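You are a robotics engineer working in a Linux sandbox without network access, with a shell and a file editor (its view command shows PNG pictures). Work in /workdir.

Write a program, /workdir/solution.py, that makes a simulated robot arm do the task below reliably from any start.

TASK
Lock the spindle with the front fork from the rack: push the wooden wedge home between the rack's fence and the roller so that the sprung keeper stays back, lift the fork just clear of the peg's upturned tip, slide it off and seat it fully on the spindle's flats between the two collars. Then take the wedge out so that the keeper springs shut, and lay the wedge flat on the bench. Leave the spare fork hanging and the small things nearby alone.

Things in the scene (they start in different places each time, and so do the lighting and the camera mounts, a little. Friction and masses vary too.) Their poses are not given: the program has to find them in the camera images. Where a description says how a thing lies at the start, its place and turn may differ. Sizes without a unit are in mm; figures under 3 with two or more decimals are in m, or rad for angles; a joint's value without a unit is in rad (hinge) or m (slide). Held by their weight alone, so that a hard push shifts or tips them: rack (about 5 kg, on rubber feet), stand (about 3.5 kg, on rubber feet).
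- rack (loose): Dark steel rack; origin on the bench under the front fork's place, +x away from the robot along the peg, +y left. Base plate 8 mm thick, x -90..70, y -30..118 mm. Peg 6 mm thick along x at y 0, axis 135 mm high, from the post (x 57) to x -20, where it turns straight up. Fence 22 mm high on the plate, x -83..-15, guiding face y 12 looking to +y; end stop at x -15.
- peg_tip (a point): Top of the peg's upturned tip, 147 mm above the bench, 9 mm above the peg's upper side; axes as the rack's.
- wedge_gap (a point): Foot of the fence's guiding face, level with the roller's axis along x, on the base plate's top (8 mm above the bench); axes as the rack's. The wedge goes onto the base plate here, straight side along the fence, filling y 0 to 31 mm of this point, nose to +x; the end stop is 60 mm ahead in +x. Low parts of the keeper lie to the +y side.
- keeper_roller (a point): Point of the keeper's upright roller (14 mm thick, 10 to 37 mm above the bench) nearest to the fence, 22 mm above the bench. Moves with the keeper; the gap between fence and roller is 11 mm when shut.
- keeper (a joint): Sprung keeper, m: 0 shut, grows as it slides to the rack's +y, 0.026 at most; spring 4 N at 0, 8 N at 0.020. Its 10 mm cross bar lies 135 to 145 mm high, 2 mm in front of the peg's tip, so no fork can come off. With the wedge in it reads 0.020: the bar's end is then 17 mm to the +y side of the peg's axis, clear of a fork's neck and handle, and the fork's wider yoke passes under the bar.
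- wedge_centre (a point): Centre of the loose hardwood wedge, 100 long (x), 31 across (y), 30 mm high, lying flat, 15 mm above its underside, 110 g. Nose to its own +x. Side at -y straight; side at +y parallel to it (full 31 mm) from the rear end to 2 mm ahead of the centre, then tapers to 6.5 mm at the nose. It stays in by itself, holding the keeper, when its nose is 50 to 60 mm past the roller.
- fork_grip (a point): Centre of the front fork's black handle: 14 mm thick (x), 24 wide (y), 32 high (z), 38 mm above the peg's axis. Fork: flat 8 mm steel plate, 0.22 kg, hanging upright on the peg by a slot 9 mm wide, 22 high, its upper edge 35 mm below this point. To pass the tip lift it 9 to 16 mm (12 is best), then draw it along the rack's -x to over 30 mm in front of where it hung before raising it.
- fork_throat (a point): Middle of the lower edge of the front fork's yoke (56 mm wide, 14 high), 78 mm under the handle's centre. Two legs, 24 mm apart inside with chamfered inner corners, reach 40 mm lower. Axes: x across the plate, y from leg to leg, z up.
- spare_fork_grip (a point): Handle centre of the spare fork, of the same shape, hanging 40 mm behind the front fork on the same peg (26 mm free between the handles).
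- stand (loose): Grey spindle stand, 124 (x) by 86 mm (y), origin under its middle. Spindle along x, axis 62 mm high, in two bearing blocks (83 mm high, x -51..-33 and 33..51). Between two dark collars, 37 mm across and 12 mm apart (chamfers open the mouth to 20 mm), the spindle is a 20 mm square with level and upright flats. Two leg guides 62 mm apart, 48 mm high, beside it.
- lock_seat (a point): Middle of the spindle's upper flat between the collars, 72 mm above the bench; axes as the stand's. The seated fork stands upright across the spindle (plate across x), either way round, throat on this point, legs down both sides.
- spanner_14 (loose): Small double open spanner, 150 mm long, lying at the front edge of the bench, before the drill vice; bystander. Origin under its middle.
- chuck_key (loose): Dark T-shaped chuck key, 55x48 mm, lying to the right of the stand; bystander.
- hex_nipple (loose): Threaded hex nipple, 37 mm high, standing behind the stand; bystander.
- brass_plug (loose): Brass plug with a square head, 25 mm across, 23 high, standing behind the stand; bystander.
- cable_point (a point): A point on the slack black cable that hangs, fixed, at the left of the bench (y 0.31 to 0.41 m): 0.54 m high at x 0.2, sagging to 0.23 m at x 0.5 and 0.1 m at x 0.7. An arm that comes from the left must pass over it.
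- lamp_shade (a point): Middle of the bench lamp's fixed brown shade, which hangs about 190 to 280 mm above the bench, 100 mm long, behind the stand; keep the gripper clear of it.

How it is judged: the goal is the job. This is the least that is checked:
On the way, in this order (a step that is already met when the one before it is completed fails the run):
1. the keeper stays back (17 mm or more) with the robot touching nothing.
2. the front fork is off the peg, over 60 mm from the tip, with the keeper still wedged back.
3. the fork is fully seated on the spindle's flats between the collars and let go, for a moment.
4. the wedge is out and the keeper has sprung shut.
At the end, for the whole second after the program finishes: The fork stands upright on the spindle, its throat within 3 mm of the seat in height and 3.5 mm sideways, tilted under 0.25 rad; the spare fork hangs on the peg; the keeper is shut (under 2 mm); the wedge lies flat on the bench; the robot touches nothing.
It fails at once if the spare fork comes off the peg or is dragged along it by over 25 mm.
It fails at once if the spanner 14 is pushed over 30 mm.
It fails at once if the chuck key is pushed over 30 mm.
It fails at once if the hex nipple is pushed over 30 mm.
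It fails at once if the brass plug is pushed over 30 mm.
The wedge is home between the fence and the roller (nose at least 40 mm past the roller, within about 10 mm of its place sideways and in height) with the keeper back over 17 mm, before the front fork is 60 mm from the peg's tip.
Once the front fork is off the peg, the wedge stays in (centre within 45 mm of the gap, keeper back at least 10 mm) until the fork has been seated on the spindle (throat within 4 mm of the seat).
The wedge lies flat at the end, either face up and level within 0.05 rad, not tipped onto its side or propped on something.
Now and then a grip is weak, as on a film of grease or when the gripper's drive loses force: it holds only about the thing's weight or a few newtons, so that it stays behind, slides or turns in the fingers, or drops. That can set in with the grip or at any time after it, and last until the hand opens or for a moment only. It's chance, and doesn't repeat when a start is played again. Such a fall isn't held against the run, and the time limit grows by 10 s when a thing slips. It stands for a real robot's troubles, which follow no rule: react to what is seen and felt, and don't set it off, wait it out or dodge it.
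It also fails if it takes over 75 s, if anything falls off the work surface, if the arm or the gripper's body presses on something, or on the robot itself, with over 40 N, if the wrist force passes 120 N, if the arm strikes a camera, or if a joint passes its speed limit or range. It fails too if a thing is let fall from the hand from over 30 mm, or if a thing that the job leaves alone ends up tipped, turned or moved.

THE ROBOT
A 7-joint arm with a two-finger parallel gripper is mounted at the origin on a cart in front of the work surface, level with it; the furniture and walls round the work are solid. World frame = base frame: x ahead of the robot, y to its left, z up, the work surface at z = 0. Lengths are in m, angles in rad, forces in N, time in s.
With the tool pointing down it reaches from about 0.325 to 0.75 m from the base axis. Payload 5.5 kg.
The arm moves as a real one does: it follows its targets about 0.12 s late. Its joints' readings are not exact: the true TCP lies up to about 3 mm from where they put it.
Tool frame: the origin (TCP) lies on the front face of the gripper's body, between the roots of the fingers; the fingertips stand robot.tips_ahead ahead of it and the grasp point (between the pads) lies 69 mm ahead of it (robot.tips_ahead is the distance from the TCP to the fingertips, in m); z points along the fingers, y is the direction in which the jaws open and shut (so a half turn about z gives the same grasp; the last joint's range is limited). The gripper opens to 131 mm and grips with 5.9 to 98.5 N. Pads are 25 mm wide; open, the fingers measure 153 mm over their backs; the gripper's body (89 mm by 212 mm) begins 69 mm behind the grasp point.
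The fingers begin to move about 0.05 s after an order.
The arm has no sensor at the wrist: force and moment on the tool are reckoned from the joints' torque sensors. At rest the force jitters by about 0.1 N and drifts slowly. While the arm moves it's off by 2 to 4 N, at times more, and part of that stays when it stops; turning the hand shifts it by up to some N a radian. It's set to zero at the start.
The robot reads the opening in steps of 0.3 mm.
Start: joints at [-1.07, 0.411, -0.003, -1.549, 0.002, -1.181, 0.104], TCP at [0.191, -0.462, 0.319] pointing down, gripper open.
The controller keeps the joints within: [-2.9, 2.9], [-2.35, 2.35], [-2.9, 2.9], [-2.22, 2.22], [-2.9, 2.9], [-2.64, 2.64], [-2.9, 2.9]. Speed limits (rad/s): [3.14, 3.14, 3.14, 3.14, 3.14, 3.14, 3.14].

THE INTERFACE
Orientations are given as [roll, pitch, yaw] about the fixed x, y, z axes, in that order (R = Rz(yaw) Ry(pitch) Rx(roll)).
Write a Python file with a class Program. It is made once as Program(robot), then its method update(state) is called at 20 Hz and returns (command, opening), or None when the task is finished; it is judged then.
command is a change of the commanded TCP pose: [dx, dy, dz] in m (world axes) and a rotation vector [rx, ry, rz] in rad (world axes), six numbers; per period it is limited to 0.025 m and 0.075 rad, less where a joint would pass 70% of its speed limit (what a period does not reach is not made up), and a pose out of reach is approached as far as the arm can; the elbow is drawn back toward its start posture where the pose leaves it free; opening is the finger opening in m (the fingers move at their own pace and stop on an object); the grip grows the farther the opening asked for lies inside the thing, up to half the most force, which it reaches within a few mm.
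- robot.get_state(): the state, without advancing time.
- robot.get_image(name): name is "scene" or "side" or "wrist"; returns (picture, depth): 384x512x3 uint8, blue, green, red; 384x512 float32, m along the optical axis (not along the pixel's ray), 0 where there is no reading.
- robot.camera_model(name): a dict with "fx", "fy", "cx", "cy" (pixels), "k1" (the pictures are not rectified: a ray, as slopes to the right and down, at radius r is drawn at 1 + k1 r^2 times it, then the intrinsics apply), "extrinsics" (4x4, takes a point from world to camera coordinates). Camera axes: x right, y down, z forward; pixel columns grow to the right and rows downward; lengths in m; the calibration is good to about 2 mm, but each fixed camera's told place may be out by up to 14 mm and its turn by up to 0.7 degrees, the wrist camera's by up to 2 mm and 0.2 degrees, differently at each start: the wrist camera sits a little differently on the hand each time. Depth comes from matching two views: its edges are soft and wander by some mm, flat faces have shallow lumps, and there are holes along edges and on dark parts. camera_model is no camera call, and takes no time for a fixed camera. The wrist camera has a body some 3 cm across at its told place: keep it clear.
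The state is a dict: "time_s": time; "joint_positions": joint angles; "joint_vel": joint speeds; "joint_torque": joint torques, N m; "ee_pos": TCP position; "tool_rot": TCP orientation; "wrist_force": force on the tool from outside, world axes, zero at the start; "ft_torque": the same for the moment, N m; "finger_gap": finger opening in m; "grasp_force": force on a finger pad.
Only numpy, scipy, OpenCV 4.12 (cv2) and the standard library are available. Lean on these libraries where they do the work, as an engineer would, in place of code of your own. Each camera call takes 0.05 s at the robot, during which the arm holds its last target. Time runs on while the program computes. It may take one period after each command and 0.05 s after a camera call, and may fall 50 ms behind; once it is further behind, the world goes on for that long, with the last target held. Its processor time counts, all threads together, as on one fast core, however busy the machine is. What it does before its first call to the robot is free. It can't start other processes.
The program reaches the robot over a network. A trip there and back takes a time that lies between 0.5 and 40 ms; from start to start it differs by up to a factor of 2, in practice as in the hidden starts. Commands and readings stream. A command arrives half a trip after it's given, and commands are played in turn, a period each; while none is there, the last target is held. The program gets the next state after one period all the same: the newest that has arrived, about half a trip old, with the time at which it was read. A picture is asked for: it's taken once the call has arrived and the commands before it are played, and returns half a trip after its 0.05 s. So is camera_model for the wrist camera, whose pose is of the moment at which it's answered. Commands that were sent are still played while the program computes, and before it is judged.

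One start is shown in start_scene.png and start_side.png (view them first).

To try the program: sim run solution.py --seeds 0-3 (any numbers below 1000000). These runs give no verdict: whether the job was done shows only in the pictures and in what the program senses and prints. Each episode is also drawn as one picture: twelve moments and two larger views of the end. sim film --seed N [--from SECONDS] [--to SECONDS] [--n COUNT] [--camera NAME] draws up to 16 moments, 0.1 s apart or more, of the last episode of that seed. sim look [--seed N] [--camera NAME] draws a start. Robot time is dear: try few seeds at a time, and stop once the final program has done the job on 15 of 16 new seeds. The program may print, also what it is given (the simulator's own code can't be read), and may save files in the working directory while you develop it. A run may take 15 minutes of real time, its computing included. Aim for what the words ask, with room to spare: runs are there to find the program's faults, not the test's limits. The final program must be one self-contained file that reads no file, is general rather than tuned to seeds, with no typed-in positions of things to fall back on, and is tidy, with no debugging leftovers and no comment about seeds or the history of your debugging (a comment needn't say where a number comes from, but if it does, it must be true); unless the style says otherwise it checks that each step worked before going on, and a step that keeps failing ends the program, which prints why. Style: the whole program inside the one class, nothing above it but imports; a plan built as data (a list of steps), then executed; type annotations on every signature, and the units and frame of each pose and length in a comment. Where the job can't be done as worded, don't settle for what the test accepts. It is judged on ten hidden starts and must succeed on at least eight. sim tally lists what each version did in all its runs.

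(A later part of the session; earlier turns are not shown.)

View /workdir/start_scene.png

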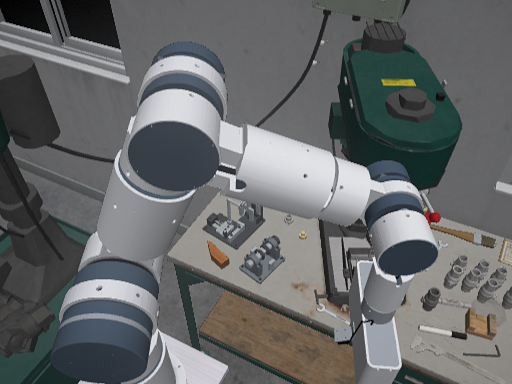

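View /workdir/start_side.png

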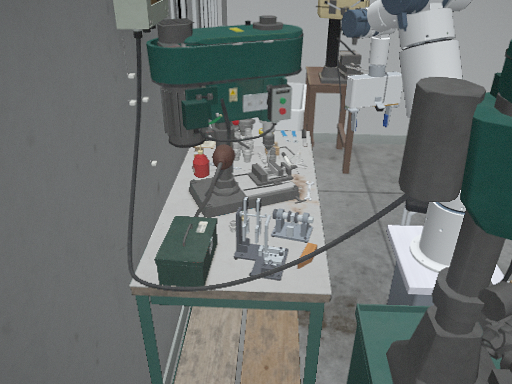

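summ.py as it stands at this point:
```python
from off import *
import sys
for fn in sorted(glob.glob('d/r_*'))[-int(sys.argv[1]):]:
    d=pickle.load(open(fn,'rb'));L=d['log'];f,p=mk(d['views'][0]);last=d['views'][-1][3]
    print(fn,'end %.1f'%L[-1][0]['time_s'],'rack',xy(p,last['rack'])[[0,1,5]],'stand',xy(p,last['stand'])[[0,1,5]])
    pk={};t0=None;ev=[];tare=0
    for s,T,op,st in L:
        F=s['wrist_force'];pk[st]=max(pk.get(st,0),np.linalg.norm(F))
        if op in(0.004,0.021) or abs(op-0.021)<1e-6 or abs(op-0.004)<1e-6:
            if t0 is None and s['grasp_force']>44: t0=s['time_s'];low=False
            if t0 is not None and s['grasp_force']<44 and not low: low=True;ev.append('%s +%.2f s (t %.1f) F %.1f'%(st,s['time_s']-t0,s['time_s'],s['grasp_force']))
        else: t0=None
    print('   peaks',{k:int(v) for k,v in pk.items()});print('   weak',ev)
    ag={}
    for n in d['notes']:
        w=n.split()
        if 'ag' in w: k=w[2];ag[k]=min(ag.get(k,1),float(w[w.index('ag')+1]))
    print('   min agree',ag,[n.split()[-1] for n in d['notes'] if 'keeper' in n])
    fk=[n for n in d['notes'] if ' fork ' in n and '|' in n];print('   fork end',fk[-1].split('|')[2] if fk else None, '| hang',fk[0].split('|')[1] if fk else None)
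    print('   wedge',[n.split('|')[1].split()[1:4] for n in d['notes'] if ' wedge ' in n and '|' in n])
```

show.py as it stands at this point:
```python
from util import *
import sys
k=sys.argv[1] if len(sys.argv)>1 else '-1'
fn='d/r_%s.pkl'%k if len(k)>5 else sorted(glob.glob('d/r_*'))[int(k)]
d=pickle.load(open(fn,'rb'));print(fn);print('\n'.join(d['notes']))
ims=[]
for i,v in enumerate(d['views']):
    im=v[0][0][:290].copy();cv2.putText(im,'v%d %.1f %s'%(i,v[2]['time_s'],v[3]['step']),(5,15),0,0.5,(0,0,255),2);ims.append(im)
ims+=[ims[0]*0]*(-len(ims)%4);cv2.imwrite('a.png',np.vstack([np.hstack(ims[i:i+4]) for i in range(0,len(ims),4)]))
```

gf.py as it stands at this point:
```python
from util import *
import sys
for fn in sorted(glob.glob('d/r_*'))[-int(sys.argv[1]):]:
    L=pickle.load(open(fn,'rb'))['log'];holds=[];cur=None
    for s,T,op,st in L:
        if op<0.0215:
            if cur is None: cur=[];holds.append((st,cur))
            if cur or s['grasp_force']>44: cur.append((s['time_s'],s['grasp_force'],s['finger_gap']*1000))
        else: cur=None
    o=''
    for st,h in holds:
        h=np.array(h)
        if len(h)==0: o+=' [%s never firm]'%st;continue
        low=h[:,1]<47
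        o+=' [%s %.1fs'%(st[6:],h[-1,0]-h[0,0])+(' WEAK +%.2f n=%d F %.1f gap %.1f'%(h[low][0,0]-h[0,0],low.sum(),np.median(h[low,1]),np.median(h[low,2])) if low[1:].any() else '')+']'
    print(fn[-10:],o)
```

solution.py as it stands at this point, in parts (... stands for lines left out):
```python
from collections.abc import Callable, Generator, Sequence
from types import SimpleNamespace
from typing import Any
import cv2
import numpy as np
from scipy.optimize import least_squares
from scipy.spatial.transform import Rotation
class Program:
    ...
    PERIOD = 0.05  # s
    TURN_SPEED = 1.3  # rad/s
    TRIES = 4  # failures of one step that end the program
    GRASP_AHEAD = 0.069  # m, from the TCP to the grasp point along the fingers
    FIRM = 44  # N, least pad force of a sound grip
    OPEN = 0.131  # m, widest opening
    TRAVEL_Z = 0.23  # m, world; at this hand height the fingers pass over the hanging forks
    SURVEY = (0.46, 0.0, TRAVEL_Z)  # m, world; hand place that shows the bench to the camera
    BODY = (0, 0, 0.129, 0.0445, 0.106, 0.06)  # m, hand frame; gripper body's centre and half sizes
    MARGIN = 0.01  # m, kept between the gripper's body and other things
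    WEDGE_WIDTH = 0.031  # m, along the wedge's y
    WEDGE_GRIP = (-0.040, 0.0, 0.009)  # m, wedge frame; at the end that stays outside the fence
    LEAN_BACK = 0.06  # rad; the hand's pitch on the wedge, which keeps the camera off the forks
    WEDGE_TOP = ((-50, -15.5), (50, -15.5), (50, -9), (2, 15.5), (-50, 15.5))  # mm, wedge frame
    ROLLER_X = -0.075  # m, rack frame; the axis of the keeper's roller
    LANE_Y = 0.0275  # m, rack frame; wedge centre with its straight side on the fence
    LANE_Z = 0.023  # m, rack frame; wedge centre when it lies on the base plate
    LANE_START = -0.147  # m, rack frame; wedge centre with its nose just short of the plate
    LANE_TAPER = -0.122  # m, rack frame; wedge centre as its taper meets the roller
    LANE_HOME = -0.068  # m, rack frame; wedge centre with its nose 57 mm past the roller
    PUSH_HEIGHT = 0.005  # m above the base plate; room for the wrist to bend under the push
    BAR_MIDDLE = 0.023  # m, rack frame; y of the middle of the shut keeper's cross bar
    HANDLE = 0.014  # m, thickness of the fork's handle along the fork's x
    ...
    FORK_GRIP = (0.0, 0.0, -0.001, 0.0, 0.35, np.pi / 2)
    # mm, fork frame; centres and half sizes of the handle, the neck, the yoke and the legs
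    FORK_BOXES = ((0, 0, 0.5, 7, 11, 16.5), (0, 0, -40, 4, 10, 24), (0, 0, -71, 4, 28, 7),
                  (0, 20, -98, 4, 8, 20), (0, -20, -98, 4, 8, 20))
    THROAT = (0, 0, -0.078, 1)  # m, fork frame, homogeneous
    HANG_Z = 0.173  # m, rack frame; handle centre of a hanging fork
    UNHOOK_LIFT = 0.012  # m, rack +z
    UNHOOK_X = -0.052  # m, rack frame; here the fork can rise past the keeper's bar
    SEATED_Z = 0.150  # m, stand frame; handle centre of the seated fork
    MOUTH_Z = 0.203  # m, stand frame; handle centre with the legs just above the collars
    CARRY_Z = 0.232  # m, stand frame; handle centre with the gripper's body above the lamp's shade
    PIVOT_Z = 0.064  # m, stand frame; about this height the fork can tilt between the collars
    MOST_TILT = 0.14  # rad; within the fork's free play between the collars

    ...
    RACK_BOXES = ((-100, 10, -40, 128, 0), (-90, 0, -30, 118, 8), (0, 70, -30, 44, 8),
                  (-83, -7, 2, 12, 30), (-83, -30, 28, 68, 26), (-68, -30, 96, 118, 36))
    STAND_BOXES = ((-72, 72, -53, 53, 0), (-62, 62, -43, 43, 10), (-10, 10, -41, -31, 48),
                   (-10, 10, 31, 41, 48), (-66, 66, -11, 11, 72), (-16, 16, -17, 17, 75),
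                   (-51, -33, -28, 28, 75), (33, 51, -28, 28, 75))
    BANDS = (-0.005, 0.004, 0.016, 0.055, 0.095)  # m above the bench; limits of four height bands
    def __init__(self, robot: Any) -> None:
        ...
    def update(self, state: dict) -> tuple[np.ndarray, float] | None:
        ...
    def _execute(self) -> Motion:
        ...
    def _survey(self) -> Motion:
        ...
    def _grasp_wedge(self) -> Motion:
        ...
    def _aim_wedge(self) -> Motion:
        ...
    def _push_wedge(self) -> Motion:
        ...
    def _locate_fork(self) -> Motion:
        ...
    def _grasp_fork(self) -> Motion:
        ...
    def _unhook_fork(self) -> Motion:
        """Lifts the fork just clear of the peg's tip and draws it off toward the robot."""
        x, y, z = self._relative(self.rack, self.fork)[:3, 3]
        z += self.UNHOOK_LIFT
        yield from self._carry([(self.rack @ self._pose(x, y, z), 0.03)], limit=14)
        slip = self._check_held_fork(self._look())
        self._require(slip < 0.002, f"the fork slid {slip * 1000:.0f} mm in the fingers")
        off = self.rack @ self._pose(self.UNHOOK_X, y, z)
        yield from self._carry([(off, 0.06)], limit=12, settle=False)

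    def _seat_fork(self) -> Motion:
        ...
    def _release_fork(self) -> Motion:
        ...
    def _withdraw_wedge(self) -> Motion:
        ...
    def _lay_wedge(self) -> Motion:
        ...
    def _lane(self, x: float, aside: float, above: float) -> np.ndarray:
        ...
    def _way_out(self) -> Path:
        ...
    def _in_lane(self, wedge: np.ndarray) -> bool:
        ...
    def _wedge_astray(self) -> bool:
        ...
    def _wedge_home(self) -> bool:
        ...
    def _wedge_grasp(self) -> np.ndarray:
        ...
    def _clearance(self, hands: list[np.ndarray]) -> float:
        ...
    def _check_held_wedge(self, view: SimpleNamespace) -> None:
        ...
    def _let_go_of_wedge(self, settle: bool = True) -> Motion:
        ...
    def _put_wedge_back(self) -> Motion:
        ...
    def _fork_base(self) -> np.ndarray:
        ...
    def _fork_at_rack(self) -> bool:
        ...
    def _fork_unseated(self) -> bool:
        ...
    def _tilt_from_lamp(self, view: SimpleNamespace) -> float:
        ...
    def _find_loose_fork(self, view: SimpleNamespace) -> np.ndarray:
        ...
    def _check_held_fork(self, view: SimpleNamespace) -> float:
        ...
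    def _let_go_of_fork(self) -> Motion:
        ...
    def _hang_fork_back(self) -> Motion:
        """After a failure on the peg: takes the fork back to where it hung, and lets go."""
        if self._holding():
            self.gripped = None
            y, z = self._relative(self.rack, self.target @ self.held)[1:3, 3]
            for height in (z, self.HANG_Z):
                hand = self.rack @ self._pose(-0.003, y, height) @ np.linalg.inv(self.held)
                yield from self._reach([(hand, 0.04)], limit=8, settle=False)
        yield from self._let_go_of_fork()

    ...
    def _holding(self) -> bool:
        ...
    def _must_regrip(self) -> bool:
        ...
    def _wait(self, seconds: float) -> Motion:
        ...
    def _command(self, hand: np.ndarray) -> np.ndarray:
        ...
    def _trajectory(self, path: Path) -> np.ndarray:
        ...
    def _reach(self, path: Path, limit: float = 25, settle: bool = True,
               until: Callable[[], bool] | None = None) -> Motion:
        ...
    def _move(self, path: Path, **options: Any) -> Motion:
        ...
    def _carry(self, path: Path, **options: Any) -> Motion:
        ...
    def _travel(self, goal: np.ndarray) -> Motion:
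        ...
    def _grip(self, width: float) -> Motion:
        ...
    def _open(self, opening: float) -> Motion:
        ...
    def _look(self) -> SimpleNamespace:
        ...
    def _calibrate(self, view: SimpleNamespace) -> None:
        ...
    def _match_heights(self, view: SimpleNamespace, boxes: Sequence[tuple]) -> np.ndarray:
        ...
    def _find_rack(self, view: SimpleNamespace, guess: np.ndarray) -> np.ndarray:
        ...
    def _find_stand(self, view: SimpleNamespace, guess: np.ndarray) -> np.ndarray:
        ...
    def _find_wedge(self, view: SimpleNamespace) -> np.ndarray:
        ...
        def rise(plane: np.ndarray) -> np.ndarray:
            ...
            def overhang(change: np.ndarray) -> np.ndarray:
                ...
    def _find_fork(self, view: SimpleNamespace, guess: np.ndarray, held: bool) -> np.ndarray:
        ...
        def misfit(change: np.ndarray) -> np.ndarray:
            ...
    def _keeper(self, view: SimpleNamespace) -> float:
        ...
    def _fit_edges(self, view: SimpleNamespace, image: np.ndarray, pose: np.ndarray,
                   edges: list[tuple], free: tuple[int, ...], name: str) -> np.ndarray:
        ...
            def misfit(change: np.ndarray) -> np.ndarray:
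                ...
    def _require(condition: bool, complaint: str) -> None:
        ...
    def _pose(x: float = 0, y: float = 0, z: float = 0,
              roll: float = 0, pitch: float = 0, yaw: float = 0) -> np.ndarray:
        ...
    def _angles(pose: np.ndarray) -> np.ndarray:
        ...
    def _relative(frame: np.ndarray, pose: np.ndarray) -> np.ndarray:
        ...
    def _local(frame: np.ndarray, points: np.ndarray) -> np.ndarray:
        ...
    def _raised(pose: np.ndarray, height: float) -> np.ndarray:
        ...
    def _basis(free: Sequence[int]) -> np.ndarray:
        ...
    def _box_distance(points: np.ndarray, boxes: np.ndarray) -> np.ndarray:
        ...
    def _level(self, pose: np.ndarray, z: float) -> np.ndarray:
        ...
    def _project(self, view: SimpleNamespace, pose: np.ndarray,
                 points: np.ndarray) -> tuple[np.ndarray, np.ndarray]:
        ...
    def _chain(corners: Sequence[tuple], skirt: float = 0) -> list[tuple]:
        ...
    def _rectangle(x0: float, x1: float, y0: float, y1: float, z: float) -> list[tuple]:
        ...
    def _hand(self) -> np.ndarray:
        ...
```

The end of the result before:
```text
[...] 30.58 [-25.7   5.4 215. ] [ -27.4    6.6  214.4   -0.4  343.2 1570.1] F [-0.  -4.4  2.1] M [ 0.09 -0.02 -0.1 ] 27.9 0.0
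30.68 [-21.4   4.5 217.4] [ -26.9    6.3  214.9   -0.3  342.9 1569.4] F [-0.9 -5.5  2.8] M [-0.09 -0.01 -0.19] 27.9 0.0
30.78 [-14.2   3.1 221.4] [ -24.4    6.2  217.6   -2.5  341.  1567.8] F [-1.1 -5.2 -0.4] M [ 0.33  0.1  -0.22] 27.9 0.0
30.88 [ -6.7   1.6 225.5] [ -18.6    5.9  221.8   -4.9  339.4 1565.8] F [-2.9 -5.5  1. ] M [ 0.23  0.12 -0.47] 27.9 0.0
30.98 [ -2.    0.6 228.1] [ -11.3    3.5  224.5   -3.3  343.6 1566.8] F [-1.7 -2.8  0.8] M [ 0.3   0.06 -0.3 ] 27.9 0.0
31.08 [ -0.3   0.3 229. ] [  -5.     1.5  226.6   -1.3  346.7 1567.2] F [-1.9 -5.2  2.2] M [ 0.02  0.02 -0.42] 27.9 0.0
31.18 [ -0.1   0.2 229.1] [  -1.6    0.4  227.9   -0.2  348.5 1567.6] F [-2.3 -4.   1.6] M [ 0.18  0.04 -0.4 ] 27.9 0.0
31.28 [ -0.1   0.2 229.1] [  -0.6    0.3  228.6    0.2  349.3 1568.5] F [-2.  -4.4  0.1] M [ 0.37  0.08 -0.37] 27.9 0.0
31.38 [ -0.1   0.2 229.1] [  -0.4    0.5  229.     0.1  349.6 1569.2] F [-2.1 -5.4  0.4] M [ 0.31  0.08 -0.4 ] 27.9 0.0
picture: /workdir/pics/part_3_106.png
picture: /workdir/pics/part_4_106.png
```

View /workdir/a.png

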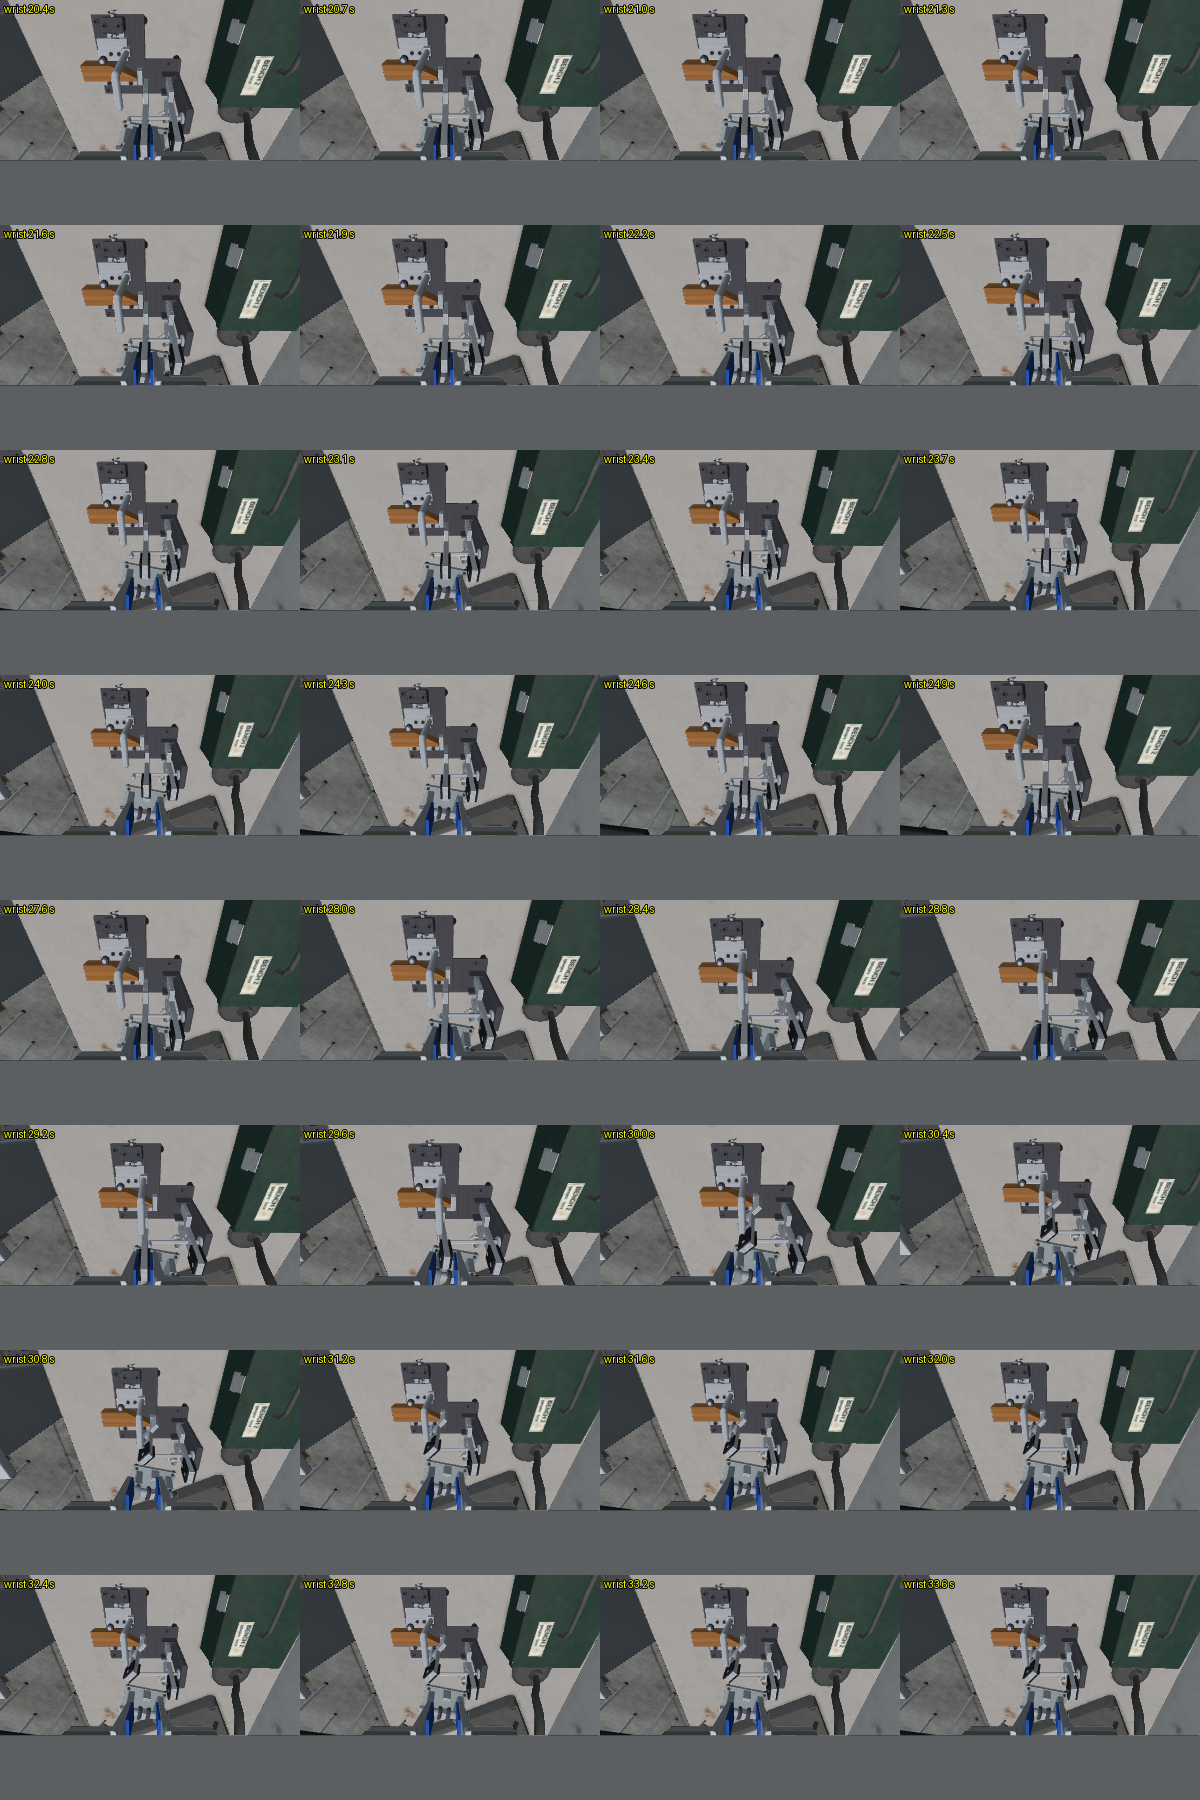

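```bash
cd /workdir && python3 - <<'EOF'
s=open('solution.py').read()
def rep(a,b):
    global s
    assert s.count(a)==1,(a,s.count(a))
    s=s.replace(a,b)
rep('''        x, y, z = self._relative(self.rack, self.fork)[:3, 3]
        z += self.UNHOOK_LIFT
        yield from self._carry([(self.rack @ self._pose(x, y, z), 0.03)], limit=14)
''','''        x, _, z = self._relative(self.rack, self.fork)[:3, 3]
        z += self.UNHOOK_LIFT
        yield from self._carry([(self.rack @ self._pose(x, 0, z), 0.03)], limit=14)
''')
rep('''        off = self.rack @ self._pose(self.UNHOOK_X, y, z)
        yield from self._carry([(off, 0.06)], limit=12, settle=False)
''','''        off = [(self.rack @ self._pose(self.UNHOOK_X, 0, z) @ np.linalg.inv(self.held), 0.06)]
        trouble = yield from self._reach(off, limit=12, settle=False)
        if trouble is not None:
            # Once the tip has entered the slot, going on is safer than threading the fork back.
            x = self._relative(self.rack, self._hand() @ self.held)[0, 3]
            self._require(self._holding() and x < self.TIP_X, trouble)
            yield from self._move(off, limit=20, settle=False)
''')
rep('''    UNHOOK_X = -0.052''','''    TIP_X = -0.02  # m, rack frame; the peg's upturned tip
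    UNHOOK_X = -0.052''')
rep('''            y, z = self._relative(self.rack, self.target @ self.held)[1:3, 3]
            for height in (z, self.HANG_Z):
                hand = self.rack @ self._pose(-0.003, y, height) @ np.linalg.inv(self.held)
''','''            for z in (self._relative(self.rack, self.target @ self.held)[2, 3], self.HANG_Z):
                hand = self.rack @ self._pose(0, 0, z) @ np.linalg.inv(self.held)
''')
open('solution.py','w').write(s)
EOF
(echo "FAULTS=[('unhook fork',0.75,5,False),('unhook fork',1.25,2,True)]; MARGIN=0"; cat fault_base.txt) > f.txt; python3 mkdbg.py f.txt; cp dbg.py fe.py; sim run fe.py --seeds 106; python3 summ.py 1; python3 show.py -1 | sed -n '/find fork/,/wedge again/p' | cut -c1-220; python3 gf.py 30 | tail -30
```

```text
seed 106: ran (55.97 s, 0.94 s of it while the program computed)
  peaks (forces smoothed over 0.04 s; joint_speed as a share of its limit): {'wrist_N': 19.2, 'joint_speed': 0.42}
  printed:
    FAULT at 20.7 in unhook fork
    21.1 s: 'unhook fork' failed: the grip has gone weak
    FAULT at 27.2 in unhook fork
    28.0 s: 'unhook fork' failed: the hand met over 12 N of resistance
    Done after 54.6 s.
    log 1799223939867
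seed 106 drawn, picture: /workdir/pics/film_51_106.png
1 run
d/r_1799223939867.pkl end 54.5 rack [594.3  -7.  -44.2] stand [ 576.4 -174.2 -276.4]
   peaks {'survey': 5, 'grasp wedge': 8, 'aim wedge': 6, 'push wedge home': 20, 'find fork': 7, 'grasp fork': 7, 'unhook fork': 23, 'seat fork': 11, 'release fork': 9, 'grasp wedge again': 10, 'withdraw wedge': 23, 'lay wedge down': 6}
   weak ['unhook fork +1.00 s (t 20.8) F 0.0']
   min agree {'finger': 0.79, 'rack': 0.69, 'stand': 0.86, 'wedge': 0.99, 'fork': 0.73} ['19.6', '-1.5']
   fork end  stand -5.7 -0.2 150.9 8.7 -56.6 -0.7  | hang  rack 2.1 -0.0 173.3 1.3 -6.2 -0.0 
   wedge [['-151.8', '68.8', '14.6'], ['-152.5', '68.3', '14.2'], ['-146.5', '30.8', '27.4'], ['-65.7', '27.8', '23.1'], ['-66.5', '26.0', '22.9'], ['-146.6', '27.0', '27.7'], ['-145.2', '28.2', '14.6']]
14.9 STEP find fork
17.9   v5 rack 594.3 -6.5 0.6 0.0 0.0 -44.7 ag 0.69 | rack 0.7 2.2 -0.4 0.0 0.0 1.1 | stand -28.2 165.3 -0.4 0.0 0.0 230.9 | hand 81.4 -1.0 -214.4 351.5 -0.6 -1570.3
17.9   v5 fork 596.3 -6.7 173.9 1.3 -6.2 -44.7 ag 0.92 | rack 2.1 -0.0 173.3 1.3 -6.2 -0.0 | stand -26.2 165.8 172.9 1.3 -6.2 230.9 | hand 21.7 -3.0 -51.8 352.8 -6.4 -1572.5
17.9 STEP grasp fork
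19.9 STEP unhook fork
23.3 STEP find fork
24.0   v6 rack 594.3 -7.0 0.9 0.0 0.0 -43.9 ag 0.69 | rack 0.0 -0.4 0.3 0.0 0.0 0.8 | stand -28.1 164.9 -0.1 0.0 0.0 231.7 | hand 77.9 -0.0 -215.1 349.7 -0.1 -1570.0
24.0   v6 fork 595.3 -4.4 173.9 -44.7 -3.3 -44.2 ag 0.96 | rack 0.9 2.6 173.1 -44.7 -3.3 -0.3 | stand -27.8 167.7 173.0 -44.7 -3.3 231.3 | hand 21.0 -1.0 -51.6 305.0 -3.2 -1571.5
24.0 STEP grasp fork
25.9 STEP unhook fork
27.0   v7 fork 594.9 -7.2 184.8 4.1 0.7 -43.9 ag 0.73 | rack 0.6 -0.2 183.9 4.1 0.7 -0.0 | stand -27.5 164.8 183.8 4.1 0.7 231.6 | hand -0.2 0.1 0.3 354.8 -0.0 -1570.8
30.4 STEP find fork
31.2   v8 rack 594.3 -7.0 0.8 0.0 0.0 -44.2 ag 0.69 | rack -0.0 0.0 -0.0 0.0 0.0 -0.4 | stand -28.1 164.9 -0.1 0.0 0.0 231.3 | hand 78.4 0.0 -215.1 350.0 0.3 -1571.2
31.2   v8 fork 594.9 -7.7 173.8 6.5 0.2 -44.2 ag 0.88 | rack 0.6 -0.7 173.0 6.5 0.2 0.0 | stand -27.3 164.4 172.9 6.5 0.2 231.3 | hand 18.4 -0.6 -52.9 356.5 0.4 -1571.1
31.2 STEP grasp fork
33.1 STEP unhook fork
34.1   v9 fork 594.4 -7.7 185.6 -1.0 0.3 -44.9 ag 0.83 | rack 0.2 -0.8 184.8 -1.0 0.3 -0.7 | stand -27.8 164.2 184.7 -1.0 0.3 230.6 | hand -0.8 0.3 0.8 349.6 0.0 -1570.8
35.4 STEP seat fork
37.7   v10 fork 577.7 -173.3 232.8 0.9 -1.4 -274.9 ag 0.87 | rack -9.2 -167.0 232.0 0.9 -1.4 -230.7 | stand 1.2 0.3 231.8 0.9 -1.4 0.6 | hand -0.9 0.2 0.7 350.3 0.0 -1570.8
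37.7   v10 stand 576.4 -174.2 0.7 0.0 0.0 -276.4 ag 0.86 | rack -10.5 -167.9 -0.2 0.0 0.0 -232.1 | stand 0.2 -0.9 -0.3 0.0 0.0 -0.8 | hand 77.4 1.5 -217.8 349.4 1.8 -1571.7
42.8   v11 fork 564.9 -170.7 150.9 3.5 -140.3 -276.5 ag 0.83 | rack -22.1 -164.9 150.0 3.5 -140.3 -232.2 | stand -12.0 0.2 150.2 3.5 -140.3 -0.1 | hand -0.5 0.2 1.1 354.6 0.0 -1570.8
42.8 STEP release fork
44.2   v12 fork 570.8 -172.9 151.5 8.7 -56.6 -277.0 ag 0.82 | rack -16.1 -166.8 150.7 8.7 -56.6 -232.8 | stand -5.7 -0.2 150.9 8.7 -56.6 -0.7 | hand 21.6 2.4 -59.3 362.0 77.5 -1542.9
44.2 STEP grasp wedge again
089640.pkl  [p wedge 5.6s] [p wedge 4.4s WEAK +3.26 n=1 F 28.6 gap 31.0] [p wedge 4.1s] [p wedge 4.0s]
208426.pkl  [p wedge 8.5s] [fork 9.2s] [fork 5.3s] [edge out 4.4s]
395529.pkl  [wedge 6.3s] [fork 7.0s] [wedge again 3.3s]
395570.pkl  [wedge 6.3s] [fork 7.6s] [wedge again 1.6s WEAK +0.20 n=28 F 3.2 gap 28.4] [wedge again 3.5s]
395575.pkl  [wedge 6.2s] [fork 2.1s WEAK +0.20 n=39 F 4.1 gap 14.0] [fork 7.6s] [wedge again 3.5s]
395625.pkl  [wedge 5.8s] [fork 6.6s] [wedge again 3.3s]
572589.pkl  [wedge 5.8s] [fork 6.8s] [wedge again 3.3s]
572595.pkl  [wedge 6.0s] [wedge 2.3s] [fork 7.1s] [wedge again 3.2s]
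572630.pkl  [wedge 6.0s] [fork 1.4s WEAK +0.15 n=27 F 32.7 gap 14.0] [fork 7.2s] [wedge again 3.3s]
572693.pkl  [wedge 6.2s] [fork 7.6s] [wedge again 3.4s]
607292.pkl  [wedge 6.1s] [wedge 2.4s] [wedge 2.1s] [wedge 2.2s] [fork 7.2s] [wedge again 3.2s]
608627.pkl  [wedge 6.2s] [fork 7.3s] [wedge again 3.9s]
612055.pkl  [wedge 6.0s] [fork 7.2s] [wedge again 3.3s]
613291.pkl  [wedge 6.0s] [fork 7.7s] [wedge again 3.2s]
726232.pkl  [wedge 6.0s] [fork 1.3s WEAK +0.00 n=25 F 4.3 gap 14.0] [fork 7.4s] [wedge again 3.4s]
726253.pkl  [wedge 5.9s] [fork 7.2s] [wedge again 3.4s]
726315.pkl  [wedge 5.8s] [fork 1.3s WEAK +0.15 n=25 F 41.5 gap 13.7] [fork 7.2s] [wedge again 3.3s]
796606.pkl  [wedge 5.1s] [wedge 2.2s] [fork 6.3s WEAK +5.72 n=6 F 0.0 gap 15.1] [wedge again 4.0s]
843852.pkl  [wedge 1.5s] [wedge 4.7s] [fork 7.3s WEAK +7.12 n=5 F 17.8 gap 14.0] [wedge again 1.7s WEAK +1.00 n=5 F 1.2 gap 32.1] [wedge again 2.9s]
890574.pkl  [wedge 4.5s WEAK +3.91 n=4 F 0.1 gap 31.9] [wedge 2.8s] [fork 1.3s WEAK +0.15 n=24 F 9.9 gap 14.0] [fork 3.5s] [fork 7.5s] [wedge again 2.8s WEAK +1.80 n=15 F 10.4 gap 31.0] [wedge again 2.5s WEAK +2.20 n=6 F 6.1 gap 31.0]
097932.pkl  [wedge 5.5s] [fork 7.7s] [wedge again 3.5s]
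098003.pkl  [wedge 5.5s] [fork 6.4s] [wedge again 3.5s]
146367.pkl  [wedge 0.9s WEAK +0.20 n=15 F 2.9 gap 31.0] [wedge 5.9s] [wedge 4.9s] [fork 7.3s] [wedge again 0.9s WEAK +0.20 n=15 F 21.7 gap 31.0] [wedge again 0.9s WEAK +0.15 n=16 F 2.9 gap 31.0] [wedge again 3.6s]
677904.pkl  [wedge 5.6s] [fork 9.7s] [wedge again 3.4s]
828064.pkl  [wedge 5.8s] [fork 2.1s WEAK +0.95 n=7 F 11.0 gap 14.0] [fork 3.8s]
828342.pkl  [wedge 5.6s] [fork 7.6s] [wedge again 3.6s]
939867.pkl  [wedge 5.8s] [fork 2.3s WEAK +1.00 n=5 F 0.0 gap 15.1] [fork 3.5s] [fork 9.7s] [wedge again 3.6s]
```

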